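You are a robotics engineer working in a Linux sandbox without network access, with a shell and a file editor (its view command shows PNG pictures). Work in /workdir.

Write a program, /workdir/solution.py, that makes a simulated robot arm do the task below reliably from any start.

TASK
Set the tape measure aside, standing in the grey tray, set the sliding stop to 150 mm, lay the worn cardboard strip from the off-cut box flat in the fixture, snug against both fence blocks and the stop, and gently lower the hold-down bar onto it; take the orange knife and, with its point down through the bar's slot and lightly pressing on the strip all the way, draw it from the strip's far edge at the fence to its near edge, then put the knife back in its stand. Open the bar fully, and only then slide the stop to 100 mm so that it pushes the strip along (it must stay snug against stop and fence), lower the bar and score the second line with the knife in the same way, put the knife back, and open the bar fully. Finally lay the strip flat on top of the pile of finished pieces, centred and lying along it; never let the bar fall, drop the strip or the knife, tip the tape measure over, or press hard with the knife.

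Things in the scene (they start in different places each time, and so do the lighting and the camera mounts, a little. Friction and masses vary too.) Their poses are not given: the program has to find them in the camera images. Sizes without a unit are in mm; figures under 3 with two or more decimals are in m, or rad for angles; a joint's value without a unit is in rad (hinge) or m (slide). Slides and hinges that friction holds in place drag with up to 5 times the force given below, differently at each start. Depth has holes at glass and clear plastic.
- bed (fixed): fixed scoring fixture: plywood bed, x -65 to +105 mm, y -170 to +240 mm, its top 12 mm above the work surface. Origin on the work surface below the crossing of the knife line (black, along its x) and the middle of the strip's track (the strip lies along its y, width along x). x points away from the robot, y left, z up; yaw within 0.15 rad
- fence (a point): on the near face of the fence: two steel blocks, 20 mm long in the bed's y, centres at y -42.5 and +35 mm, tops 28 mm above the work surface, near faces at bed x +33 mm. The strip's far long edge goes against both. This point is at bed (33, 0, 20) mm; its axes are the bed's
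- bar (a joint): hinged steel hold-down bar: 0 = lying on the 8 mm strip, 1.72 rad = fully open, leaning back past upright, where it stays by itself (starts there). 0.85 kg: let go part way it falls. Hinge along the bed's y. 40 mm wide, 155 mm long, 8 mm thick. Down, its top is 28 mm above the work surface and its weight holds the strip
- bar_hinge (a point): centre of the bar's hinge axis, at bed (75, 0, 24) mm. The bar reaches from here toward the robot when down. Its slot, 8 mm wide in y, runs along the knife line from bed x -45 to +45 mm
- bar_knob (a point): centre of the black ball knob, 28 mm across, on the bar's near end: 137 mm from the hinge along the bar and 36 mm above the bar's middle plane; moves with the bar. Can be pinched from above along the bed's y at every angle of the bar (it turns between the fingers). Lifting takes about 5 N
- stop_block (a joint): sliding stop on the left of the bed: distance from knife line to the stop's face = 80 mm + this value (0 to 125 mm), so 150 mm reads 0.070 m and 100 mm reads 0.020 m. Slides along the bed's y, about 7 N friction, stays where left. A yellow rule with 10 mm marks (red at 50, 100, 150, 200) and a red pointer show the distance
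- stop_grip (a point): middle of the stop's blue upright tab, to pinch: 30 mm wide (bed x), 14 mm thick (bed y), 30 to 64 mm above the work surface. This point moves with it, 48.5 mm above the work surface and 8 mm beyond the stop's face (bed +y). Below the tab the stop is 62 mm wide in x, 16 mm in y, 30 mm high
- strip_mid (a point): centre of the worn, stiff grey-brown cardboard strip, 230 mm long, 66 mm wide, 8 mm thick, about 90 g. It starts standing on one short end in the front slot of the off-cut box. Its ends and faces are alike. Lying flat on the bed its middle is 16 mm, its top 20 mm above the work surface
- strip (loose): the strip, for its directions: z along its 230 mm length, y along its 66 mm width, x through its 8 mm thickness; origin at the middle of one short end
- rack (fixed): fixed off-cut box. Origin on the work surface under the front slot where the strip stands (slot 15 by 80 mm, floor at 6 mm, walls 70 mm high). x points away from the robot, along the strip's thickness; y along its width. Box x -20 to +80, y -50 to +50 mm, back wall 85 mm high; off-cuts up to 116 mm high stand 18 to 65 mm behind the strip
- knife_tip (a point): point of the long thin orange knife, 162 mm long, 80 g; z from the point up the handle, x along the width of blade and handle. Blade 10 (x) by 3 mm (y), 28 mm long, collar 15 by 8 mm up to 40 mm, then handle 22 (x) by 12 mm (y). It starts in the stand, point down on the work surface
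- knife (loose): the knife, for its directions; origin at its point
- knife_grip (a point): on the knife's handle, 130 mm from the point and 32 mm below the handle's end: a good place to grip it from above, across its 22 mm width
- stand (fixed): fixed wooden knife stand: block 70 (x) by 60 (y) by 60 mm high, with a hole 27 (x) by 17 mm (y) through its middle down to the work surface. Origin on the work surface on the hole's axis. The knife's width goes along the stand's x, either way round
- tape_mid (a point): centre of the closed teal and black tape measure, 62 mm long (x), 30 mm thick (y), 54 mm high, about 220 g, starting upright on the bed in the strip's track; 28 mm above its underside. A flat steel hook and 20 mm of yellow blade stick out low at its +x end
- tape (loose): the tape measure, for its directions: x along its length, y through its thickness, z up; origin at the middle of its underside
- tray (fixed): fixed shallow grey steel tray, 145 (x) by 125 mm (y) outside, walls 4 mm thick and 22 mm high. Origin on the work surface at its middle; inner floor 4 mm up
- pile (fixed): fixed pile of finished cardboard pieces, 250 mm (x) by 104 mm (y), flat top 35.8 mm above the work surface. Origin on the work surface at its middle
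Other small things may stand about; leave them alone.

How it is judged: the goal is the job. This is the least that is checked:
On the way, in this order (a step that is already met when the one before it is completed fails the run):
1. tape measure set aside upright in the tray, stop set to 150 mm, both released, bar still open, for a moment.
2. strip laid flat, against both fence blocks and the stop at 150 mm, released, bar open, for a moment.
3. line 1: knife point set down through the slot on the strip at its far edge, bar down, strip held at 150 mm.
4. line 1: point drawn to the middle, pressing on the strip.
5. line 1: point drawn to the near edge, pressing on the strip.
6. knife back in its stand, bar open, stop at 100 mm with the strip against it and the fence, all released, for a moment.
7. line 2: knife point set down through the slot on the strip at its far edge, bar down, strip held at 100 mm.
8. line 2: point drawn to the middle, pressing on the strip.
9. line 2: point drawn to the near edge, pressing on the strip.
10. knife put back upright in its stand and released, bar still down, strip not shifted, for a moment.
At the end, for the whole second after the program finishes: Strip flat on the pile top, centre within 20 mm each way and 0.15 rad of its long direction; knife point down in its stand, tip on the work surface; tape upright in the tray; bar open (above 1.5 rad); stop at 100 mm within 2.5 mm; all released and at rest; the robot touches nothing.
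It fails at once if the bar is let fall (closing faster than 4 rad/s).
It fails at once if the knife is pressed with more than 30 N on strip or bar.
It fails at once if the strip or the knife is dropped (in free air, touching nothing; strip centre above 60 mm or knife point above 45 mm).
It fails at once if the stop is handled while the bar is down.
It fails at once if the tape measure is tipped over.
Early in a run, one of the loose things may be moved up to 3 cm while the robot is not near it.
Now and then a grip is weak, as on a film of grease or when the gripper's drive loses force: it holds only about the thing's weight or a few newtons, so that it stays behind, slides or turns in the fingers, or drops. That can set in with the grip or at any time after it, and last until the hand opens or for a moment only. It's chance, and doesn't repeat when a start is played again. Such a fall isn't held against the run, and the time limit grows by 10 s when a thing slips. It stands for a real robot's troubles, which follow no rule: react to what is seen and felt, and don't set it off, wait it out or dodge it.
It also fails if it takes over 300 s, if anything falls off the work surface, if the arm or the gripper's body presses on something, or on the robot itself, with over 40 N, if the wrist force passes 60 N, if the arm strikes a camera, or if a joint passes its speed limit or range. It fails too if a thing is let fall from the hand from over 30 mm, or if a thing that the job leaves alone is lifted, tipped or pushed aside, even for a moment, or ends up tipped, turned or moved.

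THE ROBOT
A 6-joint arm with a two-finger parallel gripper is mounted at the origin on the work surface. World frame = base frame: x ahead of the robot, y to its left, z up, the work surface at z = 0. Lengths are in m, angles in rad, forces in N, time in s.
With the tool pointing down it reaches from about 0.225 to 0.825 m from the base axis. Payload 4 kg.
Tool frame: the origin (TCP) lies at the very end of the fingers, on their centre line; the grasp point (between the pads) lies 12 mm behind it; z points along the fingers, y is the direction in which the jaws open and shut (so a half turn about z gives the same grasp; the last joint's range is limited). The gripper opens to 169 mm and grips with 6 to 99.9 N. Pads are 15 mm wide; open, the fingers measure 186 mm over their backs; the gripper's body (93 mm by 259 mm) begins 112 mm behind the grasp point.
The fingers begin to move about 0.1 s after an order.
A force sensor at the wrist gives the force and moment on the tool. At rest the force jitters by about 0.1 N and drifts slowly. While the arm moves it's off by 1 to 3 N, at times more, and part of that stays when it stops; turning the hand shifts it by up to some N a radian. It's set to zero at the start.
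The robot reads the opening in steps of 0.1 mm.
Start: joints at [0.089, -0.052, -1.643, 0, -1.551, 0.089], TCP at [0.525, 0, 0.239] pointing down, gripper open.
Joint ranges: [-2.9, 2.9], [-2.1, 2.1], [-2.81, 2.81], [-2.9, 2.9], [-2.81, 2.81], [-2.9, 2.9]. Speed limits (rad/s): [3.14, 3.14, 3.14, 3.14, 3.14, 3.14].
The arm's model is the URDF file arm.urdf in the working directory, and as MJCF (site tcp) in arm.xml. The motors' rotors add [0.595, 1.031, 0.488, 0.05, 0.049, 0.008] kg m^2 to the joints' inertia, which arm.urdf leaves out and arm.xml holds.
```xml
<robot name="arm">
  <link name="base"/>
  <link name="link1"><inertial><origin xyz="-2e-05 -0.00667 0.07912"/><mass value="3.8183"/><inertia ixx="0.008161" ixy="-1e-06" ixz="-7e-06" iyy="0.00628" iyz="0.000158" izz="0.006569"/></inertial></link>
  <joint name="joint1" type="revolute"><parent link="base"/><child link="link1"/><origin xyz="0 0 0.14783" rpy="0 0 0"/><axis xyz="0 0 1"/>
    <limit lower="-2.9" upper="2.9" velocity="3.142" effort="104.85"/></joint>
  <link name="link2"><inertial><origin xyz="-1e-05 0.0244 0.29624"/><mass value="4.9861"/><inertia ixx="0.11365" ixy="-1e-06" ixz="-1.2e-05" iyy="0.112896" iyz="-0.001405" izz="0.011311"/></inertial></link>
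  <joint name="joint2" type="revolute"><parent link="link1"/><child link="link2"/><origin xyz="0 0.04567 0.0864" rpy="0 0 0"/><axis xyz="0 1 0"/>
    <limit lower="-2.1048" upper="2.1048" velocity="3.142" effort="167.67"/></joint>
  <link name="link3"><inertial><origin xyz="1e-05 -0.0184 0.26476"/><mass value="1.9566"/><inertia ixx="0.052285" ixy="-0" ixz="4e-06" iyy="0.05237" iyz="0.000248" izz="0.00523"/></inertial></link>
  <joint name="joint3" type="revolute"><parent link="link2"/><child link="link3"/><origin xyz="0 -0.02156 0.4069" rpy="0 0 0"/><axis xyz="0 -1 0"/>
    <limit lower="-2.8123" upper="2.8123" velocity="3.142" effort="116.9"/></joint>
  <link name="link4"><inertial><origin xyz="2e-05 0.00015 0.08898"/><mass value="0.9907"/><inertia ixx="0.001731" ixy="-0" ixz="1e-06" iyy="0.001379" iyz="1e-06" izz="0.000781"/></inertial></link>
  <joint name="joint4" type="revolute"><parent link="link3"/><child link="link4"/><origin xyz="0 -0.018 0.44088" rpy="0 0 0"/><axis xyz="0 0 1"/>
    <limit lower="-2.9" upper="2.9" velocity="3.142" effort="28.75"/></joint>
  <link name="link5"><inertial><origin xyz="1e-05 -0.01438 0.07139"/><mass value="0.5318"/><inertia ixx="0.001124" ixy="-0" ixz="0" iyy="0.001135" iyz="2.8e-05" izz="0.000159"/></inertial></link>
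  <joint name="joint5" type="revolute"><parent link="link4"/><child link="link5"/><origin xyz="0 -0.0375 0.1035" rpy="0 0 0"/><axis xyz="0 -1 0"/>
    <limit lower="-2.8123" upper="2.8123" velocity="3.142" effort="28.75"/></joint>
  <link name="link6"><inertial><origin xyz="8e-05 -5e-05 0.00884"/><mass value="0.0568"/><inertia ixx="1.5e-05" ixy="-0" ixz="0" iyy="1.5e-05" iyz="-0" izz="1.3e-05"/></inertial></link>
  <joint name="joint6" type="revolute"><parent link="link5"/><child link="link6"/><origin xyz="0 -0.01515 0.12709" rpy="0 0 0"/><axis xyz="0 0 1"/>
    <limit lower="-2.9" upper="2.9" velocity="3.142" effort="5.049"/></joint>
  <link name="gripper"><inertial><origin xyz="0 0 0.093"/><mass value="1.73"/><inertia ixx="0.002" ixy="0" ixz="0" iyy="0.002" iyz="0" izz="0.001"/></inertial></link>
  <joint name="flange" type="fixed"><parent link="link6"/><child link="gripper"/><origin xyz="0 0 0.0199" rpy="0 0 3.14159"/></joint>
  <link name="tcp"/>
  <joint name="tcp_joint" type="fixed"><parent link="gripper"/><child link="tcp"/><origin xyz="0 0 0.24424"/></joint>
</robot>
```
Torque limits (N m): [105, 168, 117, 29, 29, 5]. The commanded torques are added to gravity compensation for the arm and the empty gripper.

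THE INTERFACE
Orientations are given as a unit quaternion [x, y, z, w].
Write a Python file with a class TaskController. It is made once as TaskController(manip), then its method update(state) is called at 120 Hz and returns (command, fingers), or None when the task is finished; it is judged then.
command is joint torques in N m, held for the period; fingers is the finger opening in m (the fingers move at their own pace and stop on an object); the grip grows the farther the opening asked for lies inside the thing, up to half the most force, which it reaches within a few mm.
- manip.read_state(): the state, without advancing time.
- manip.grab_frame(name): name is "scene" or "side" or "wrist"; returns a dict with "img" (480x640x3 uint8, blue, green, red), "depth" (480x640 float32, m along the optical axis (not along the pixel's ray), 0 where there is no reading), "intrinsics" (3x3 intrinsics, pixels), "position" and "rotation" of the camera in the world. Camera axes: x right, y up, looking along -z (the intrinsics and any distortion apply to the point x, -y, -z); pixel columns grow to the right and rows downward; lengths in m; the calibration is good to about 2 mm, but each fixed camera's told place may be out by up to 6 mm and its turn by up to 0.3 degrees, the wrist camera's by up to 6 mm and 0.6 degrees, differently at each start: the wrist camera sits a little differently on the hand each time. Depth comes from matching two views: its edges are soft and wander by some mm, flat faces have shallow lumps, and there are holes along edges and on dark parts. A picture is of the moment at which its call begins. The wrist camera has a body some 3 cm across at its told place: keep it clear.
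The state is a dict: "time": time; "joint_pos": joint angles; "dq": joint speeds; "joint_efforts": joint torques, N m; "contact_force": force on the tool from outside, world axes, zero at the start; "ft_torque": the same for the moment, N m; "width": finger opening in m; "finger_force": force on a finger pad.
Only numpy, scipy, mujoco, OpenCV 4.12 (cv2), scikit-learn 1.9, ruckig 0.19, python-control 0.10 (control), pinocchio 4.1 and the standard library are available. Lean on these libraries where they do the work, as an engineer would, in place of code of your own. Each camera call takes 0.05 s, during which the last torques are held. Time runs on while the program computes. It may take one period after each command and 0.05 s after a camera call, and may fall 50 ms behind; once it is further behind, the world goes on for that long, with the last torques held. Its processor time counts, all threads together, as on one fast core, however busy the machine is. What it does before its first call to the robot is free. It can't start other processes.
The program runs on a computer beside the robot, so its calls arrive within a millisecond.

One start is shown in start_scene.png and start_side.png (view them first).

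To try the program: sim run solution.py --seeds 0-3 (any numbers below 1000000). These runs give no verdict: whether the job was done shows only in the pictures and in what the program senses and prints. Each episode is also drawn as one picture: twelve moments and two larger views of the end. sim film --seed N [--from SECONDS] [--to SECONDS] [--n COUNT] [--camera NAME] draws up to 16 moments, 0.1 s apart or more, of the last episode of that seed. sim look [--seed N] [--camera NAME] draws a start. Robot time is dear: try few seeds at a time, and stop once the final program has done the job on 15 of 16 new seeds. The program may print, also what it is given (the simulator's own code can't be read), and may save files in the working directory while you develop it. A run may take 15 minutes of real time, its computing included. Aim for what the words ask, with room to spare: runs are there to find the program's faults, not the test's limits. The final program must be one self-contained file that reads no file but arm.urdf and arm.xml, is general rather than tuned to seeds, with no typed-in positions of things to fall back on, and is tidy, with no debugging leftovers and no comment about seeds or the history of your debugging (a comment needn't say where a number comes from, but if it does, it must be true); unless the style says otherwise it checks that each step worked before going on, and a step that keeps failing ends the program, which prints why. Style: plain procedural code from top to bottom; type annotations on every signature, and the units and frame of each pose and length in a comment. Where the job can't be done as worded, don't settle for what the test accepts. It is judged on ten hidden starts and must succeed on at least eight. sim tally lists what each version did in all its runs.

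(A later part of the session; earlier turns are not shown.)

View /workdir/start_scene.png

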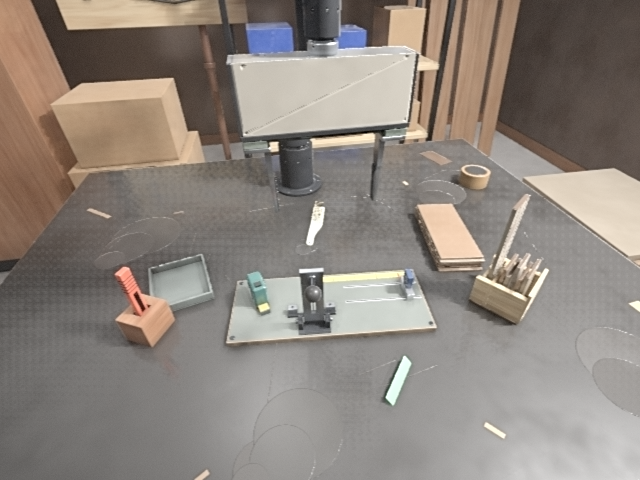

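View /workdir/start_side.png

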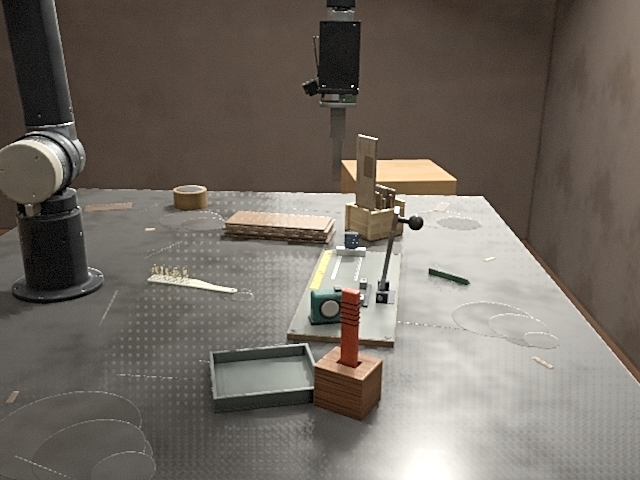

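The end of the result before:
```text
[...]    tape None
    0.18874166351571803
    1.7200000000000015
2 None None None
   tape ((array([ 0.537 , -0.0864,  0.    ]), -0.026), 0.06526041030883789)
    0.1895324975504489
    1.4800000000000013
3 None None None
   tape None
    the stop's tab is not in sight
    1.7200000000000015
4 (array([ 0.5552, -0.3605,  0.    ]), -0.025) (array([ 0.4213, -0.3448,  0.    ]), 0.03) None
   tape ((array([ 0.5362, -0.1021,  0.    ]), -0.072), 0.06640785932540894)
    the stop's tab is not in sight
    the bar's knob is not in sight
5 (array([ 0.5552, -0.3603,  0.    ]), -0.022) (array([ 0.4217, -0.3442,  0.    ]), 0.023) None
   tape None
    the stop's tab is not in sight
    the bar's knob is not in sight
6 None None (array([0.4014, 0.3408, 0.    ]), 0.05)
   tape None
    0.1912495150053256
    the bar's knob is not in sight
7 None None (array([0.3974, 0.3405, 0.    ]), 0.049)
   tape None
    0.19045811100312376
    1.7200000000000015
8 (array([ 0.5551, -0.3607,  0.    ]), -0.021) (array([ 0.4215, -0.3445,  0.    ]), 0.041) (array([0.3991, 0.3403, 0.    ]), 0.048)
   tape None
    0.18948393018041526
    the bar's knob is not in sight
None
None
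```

```bash
cd /workdir; cat >> dev/t1.py <<'EOF'
print('tape',V[0].hsv[215,392],V[0].hsv[225,392],V[3].hsv[100,315],'mat',V[0].hsv[150,400],V[3].hsv[60,280],'knife',V[5].hsv[185,465],V[5].hsv[185,425],'stand',V[5].hsv[200,420],'strip',V[6].hsv[95,310],V[6].hsv[105,320],'pile',V[6].hsv[220,270],'table',V[6].hsv[100,100],'tray',V[5].hsv[170,300])
for v in V[:3]+V[6:]:
    p=fit_block(v,bed@at(0,.198),TAB_SIZE,TAB_TOP,STOP_TOP,.008);print(p is not None and sh(inverse(bed)@p))
import matplotlib; matplotlib.use('Agg'); import matplotlib.pyplot as plt
fig,ax=plt.subplots(2,3,figsize=(18,12))
for a,(v,c) in zip(ax,((V[6],[.59,.35]),(V[5],[.42,-.344]))):
    m=(np.linalg.norm(v.points[...,:2]-c,axis=-1)<.09)
    for b,(i,j) in zip(a,((0,1),(0,2),(1,2))):
        b.plot(v.points[m&~v.smooth][:,i],v.points[m&~v.smooth][:,j],'r.',ms=2);b.plot(v.points[m&v.smooth][:,i],v.points[m&v.smooth][:,j],'b.',ms=2);b.set_aspect(1);b.grid()
plt.tight_layout();plt.savefig('pics/d.png')
EOF
python3 dev/t1.py | tail -8
```

View /workdir/pics/d.png

```text
None
tape [ 88  70 149] [ 88  74 151] [ 88  73 167] mat [ 60   8 156] [ 65   9 174] knife [  7 123 245] [ 10 112 249] stand [ 11  97 235] strip [15 65 94] [ 16  64 123] pile [ 13  70 124] table [ 0  6 85] tray [ 83   9 216]
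(array([0.0004, 0.1979, 0.    ]), 0.032)
(array([-0.0003,  0.1973,  0.    ]), 0.018)
(array([1.000e-04, 1.978e-01, 0.000e+00]), -0.003)
(array([0.0004, 0.1987, 0.    ]), -0.011)
(array([0.0003, 0.1982, 0.    ]), -0.009)
(array([-0.0005,  0.1976,  0.    ]), -0.012)
```

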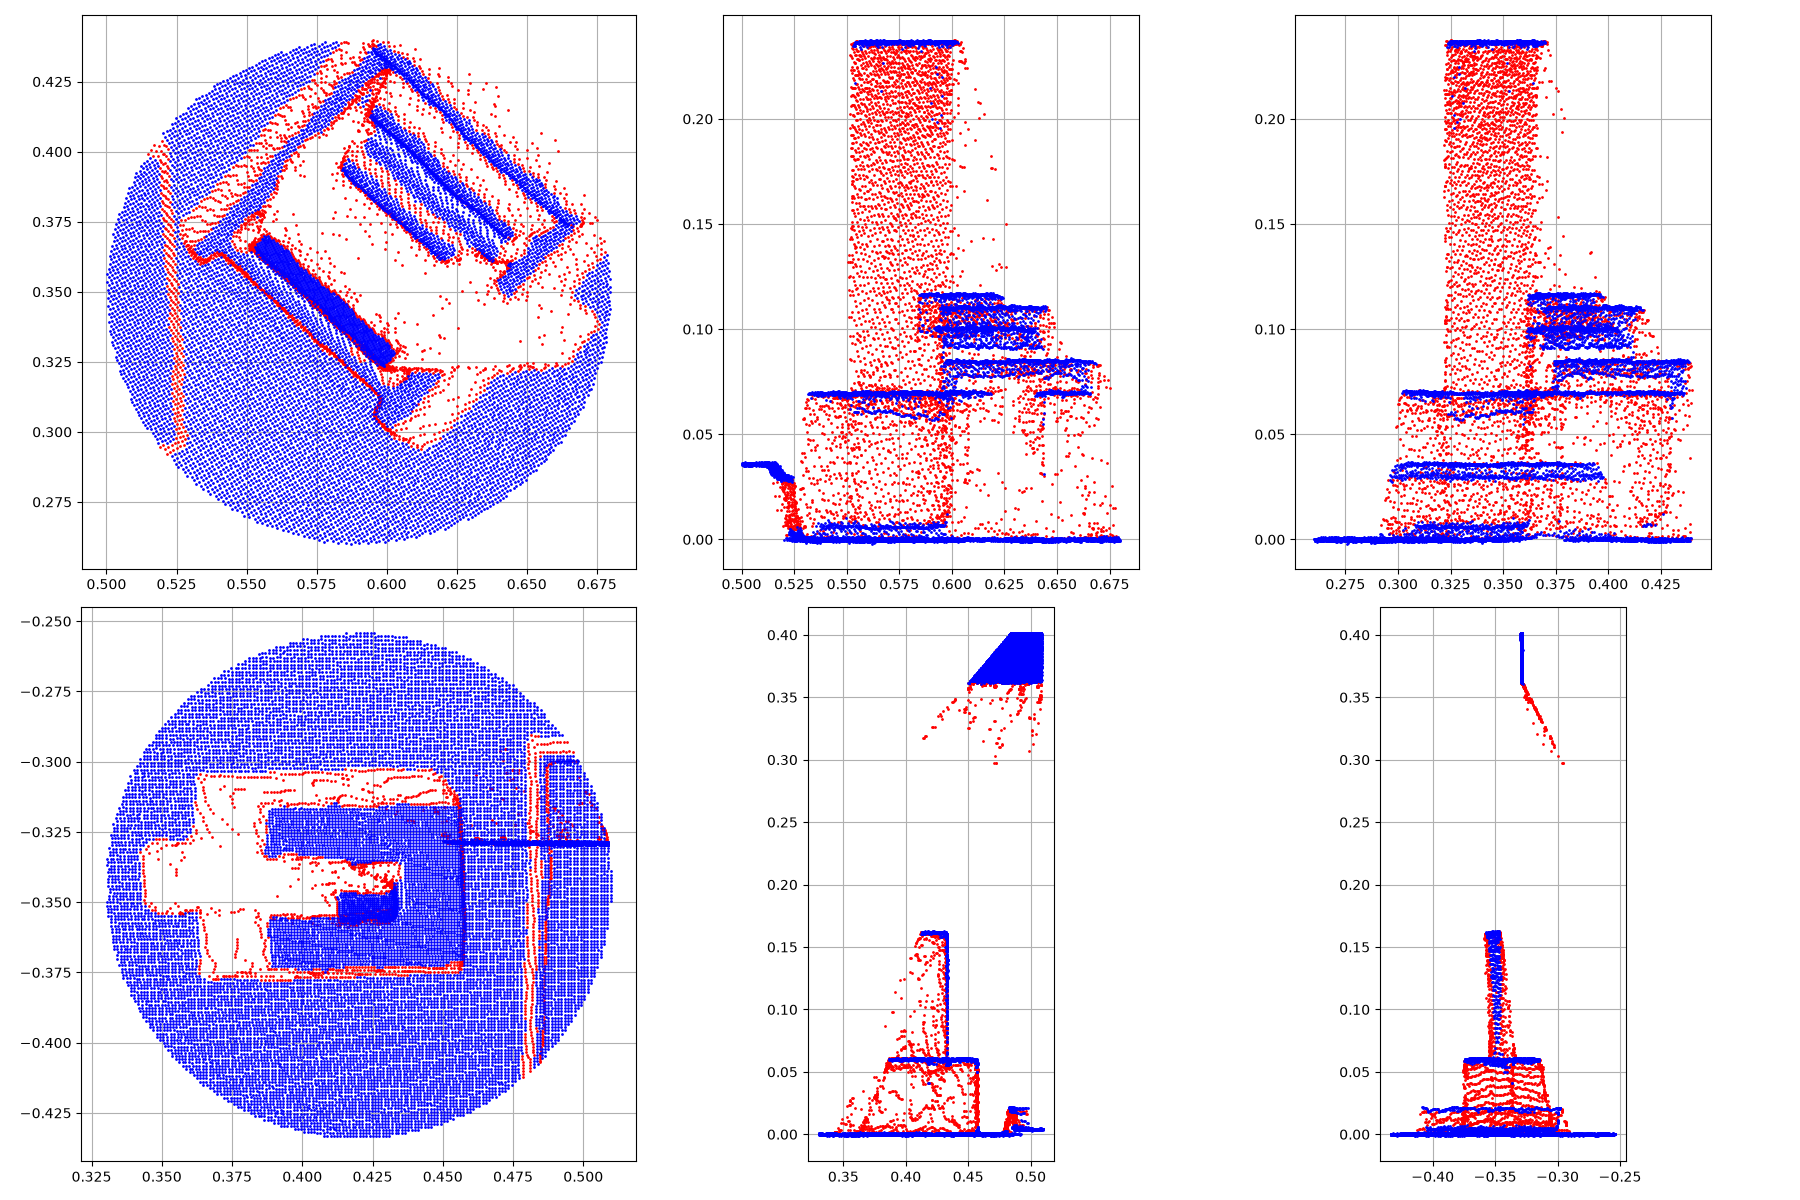

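```bash
cd /workdir; python3 - <<'EOF'
s=open('solution.py').read()
s=s.replace("depth[depth == 0] = np.nan","depth[depth < 0.12] = np.nan  # holes, and the gripper's own body")
s=s.replace("smooth = cv2.morphologyEx(depth, cv2.MORPH_GRADIENT, np.ones((3, 3))) < 0.025 * depth","smooth = (cv2.morphologyEx(depth, cv2.MORPH_GRADIENT, np.ones((3, 3))) < 0.025 * depth) & (depth >= 0.12)")
s=s.replace("(75, 98), 80)","(78, 98), 42)").replace("(172, 14), 110)","(172, 16), 70)")
s=s.replace("view.smooth & (view.points[..., 2] > 0.12)])","view.smooth & (np.abs(view.points[..., 2] - 0.15) < 0.03)])")
s=s.replace("""    if len(local) < 20:
        raise JobError("the stop's tab is not in sight")
    return float(np.mean(np.percentile(local[:, 1], [5, 95]))) - TAB_OFFSET""","""    tab = fit_block(view, bed @ at(0, np.median(local[:, 1])), TAB_SIZE, TAB_TOP, STOP_TOP, 0.007) if len(local) else None
    if tab is None:
        raise JobError("the stop's tab is not in sight")
    return float((inverse(bed) @ tab)[1, 3]) - TAB_OFFSET""")
open('solution.py','w').write(s)
EOF
python3 dev/t1.py | grep -E "tape|\[\[| \[" | head -30;  time sim run dev/wrap.py --seeds 1
```

```text
bed [0.548 0.028] 0.15707963267948966 0.25591599899999995
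tray [ 0.556 -0.36 ] 0.0 0.11605765400000001
stand [ 0.424 -0.344] 0.0 0.088232863
pile [0.408 0.336] 0.0 0.14723569600000008
[[ 0.99999466  0.00286298 -0.00157875  0.00387075]
 [-0.00286786  0.99999109 -0.00309707  0.00115327]
 [ 0.00156987  0.00310158  0.99999396 -0.00117835]
 [ 0.          0.          0.          1.        ]] [ 0.53048006 -0.01160018] 0.13487493817808988 0.13688081200000002
   tape ((array([ 0.5375, -0.0977,  0.    ]), -0.057), 0.06617824733257294)
   tape ((array([ 0.5372, -0.0983,  0.    ]), 0.02), 0.06625818461179733)
   tape ((array([ 0.537 , -0.0864,  0.    ]), -0.026), 0.06492343544960022)
   tape ((array([ 0.5359, -0.0986,  0.    ]), -0.023), 0.06618630141019821)
   tape ((array([ 0.5362, -0.1021,  0.    ]), -0.072), 0.06626906245946884)
   tape None
   tape ((array([ 0.5375, -0.0963,  0.    ]), 0.006), 0.06598252803087234)
   tape None
   tape ((array([ 0.5351, -0.0977,  0.    ]), 0.013), 0.06618677079677582)
[[ 9.99719403e-01 -2.26887332e-02  6.80711186e-03  4.21569455e-01]
 [ 2.30380400e-02  9.98131480e-01 -5.65932708e-02 -3.42843734e-01]
 [-5.51036301e-03  5.67342134e-02  9.98374111e-01  1.14457436e-04]
 [ 0.00000000e+00  0.00000000e+00  0.00000000e+00  1.00000000e+00]]
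tape [ 88  70 149] [ 88  74 151] [ 88  73 167] mat [ 60   8 156] [ 65   9 174] knife [  7 123 245] [ 10 112 249] stand [ 11  97 235] strip [15 65 94] [ 16  64 123] pile [ 13  70 124] table [ 0  6 85] tray [ 83   9 216]
seed 1: ran (116.48 s, 0.68 s of it while the program computed)
  peaks (forces smoothed over 0.04 s; joint_speed as a share of its limit): {'wrist_N': 14.31, 'joint_speed': 0.68}
  printed:
    Traceback (most recent call last):
      File "/workdir/dev/wrap.py", line 19, in update
        try: out=s.c.update(st)
                 ~~~~~~~~~~^^^^
      File "/workdir/solution.py", line 996, in update
        return next(self.job, None)
      File "/workdir/solution.py", line 982, in do_job
        yield from swing_bar(robot, scene, BAR_OPEN)
      File "/workdir/solution.py", line 892, in swing_bar
        angle = see_bar((yield from look(robot)), scene.bed)
                         ^^^^^^^^^^^^^^^^^^^^^^
      File "/workdir/solution.py", line 426, in look
        return develop(robot.manip.grab_frame("wrist"), robot.mount)
                       ~~~~~~~~~~~~~~~~~~~~~~^^^^^^^^^
      File "/workdir/dev/wrap.py", line 11, in grab_frame
        pickle.dump(dict(f,name=n,t=r.state['time'],q=np.array(r.state['joint_pos']),width=r.state['width'],mount=r.mount),s.o.ff); s.o.ff.flush()
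        ~~~~~~~~~~~^^^^^^^^^^^^^^^^^^^^^^^^^^^^^^^^^^^^^^^^^^^^^^^^^^^^^^^^^^^^^^^^^^^^^^^^^^^^^^^^^^^^^^^^^^^^^^^^^^^^^^^^^^^^^^^
    OSError: [Errno 27] File too large
    /workdir/dev/data/r225496859
      6.6 s: [(array([ 0.5306, -0.0117]), 0.133), (array([ 0.5549, -0.3606]), -0.027), (array([ 0.4214, -0.3442]), 0.032), (array([0.4  , 0.336]), 0.0)][0.5858028  0.34051526 0.21095994]
      7.9 s: tape [ 0.5369 -0.0998  0.0123] 0.07
     15.4 s: tape [ 0.5466 -0.3615  0.0044] 0.01
     17.2 s: stop 0.1899
     23.6 s: stop 0.1504
     25.2 s: strip [[ 0.0071 -0.7349 -0.6782  0.5777]
     [-0.0031  0.6782 -0.7349  0.3475]
     [ 1.      0.0073  0.0025  0.1224]
     [ 0.      0.      0.      1.    ]]
     28.6 s: held [[ 1.0e+00 -0.0e+00 -2.1e-03  1.1e-03]
     [ 0.0e+00  1.0e+00 -6.1e-03  0.0e+00]
     [ 2.1e-03  6.1e-03  1.0e+00 -1.0e-04]
     [ 0.0e+00  0.0e+00  0.0e+00  1.0e+00]]
     31.9 s: held [[ 9.999e-01 -1.000e-04 -1.520e-02  1.200e-03]
     [ 0.000e+00  1.000e+00 -5.400e-03  0.000e+00]
     [ 1.520e-02  5.400e-03  9.999e-01 -5.000e-04]
     [ 0.000e+00  0.000e+00  0.000e+00  1.000e+00]]
     33.2 s: touched True 0.0165
     37.1 s: stop 0.1500 bar 1.500
     37.1 s: gaps 0.0008 0.0008 lean 0.0098
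     43.4 s: bar 0.000
     45.4 s: knife [[ 1.000e+00  0.000e+00 -5.000e-04  0.000e+00]
     [-0.000e+00  9.985e-01 -5.490e-02  1.300e-03]
     [ 5.000e-04  5.490e-02  9.985e-01  3.000e-04]
     [ 0.000e+00  0.000e+00  0.000e+00  1.000e+00]]
     48.6 s: held [[ 1.      0.     -0.      0.    ]
     [ 0.      0.9997  0.0252 -0.0031]
     [ 0.     -0.0252  0.9997 -0.0061]
     [ 0.      0.      0.      1.    ]]
     50.4 s: held [[ 1.      0.     -0.      0.    ]
     [ 0.      0.9997  0.0259 -0.0033]
     [ 0.     -0.0259  0.9997 -0.0061]
     [ 0.      0.      0.      1.    ]]
     52.2 s: touched True [0.0308 0.0001 0.0202]
     55.5 s: scored [2.0000e-04 9.0000e-04 5.4679e+00] [6.1300e-02 1.1000e-03 7.9434e+00]
     57.7 s: held [[ 1.0e+00  0.0e+00  0.0e+00 -0.0e+00]
     [ 0.0e+00  1.0e+00 -2.6e-03  3.0e-04]
     [-0.0e+00  2.6e-03  1.0e+00 -1.0e-04]
     [ 0.0e+00  0.0e+00  0.0e+00  1.0e+00]]
     60.2 s: touched True [-0.0001 -0.0004  0.0002]
     62.1 s: knife [[ 1.000e+00  0.000e+00 -3.100e-03  0.000e+00]
     [-1.000e-04  9.989e-01 -4.780e-02  9.000e-04]
     [ 3.100e-03  4.780e-02  9.989e-01  2.000e-04]
     [ 0.000e+00  0.000e+00  0.000e+00  1.000e+00]]
     68.8 s: bar 1.720
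     70.1 s: stop 0.1506
     76.9 s: stop 0.1005
     78.2 s: stop 0.1001 bar 1.505
     78.2 s: gaps 0.0019 0.0002 lean 0.0005
     83.4 s: stop 0.1000 bar 1.505
     83.4 s: gaps 0.0000 0.0008 lean -0.0038
     89.7 s: bar 0.000
     91.6 s: knife [[ 1.000e+00  0.000e+00  7.000e-04 -0.000e+00]
     [ 0.000e+00  9.986e-01 -5.280e-02  1.200e-03]
     [-7.000e-04  5.280e-02  9.986e-01  2.000e-04]
     [ 0.000e+00  0.000e+00  0.000e+00  1.000e+00]]
     94.8 s: held [[ 1.000e+00  0.000e+00 -0.000e+00  0.000e+00]
     [ 0.000e+00  9.999e-01  1.330e-02 -1.100e-03]
     [ 0.000e+00 -1.330e-02  9.999e-01 -2.000e-04]
     [ 0.000e+00  0.000e+00  0.000e+00  1.000e+00]]
     96.6 s: held [[ 1.000e+00  0.000e+00 -0.000e+00  0.000e+00]
     [ 0.000e+00  9.999e-01  1.330e-02 -1.100e-03]
     [ 0.000e+00 -1.330e-02  9.999e-01 -1.000e-04]
     [ 0.000e+00  0.000e+00  0.000e+00  1.000e+00]]
     98.4 s: touched True [0.0312 0.0003 0.0202]
    101.8 s: scored [2.0000e-04 1.0000e-03 5.2578e+00] [6.1600e-02 1.2000e-03 8.5329e+00]
    104.0 s: held [[ 1.e+00  0.e+00  0.e+00 -0.e+00]
     [ 0.e+00  1.e+00 -5.e-04  1.e-04]
     [-0.e+00  5.e-04  1.e+00 -1.e-04]
     [ 0.e+00  0.e+00  0.e+00  1.e+00]]
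    106.5 s: touched True [ 0.0001 -0.0002  0.0003]
    108.4 s: knife [[ 1.000e+00  0.000e+00 -6.000e-04  0.000e+00]
     [-0.000e+00  9.982e-01 -6.060e-02  1.600e-03]
     [ 6.000e-04  6.060e-02  9.982e-01  2.000e-04]
     [ 0.000e+00  0.000e+00  0.000e+00  1.000e+00]]
seed 1 drawn, picture: /workdir/pics/film_3_1.png
1 run

real	1m16.860s
user	0m0.016s
sys	0m0.012s
```

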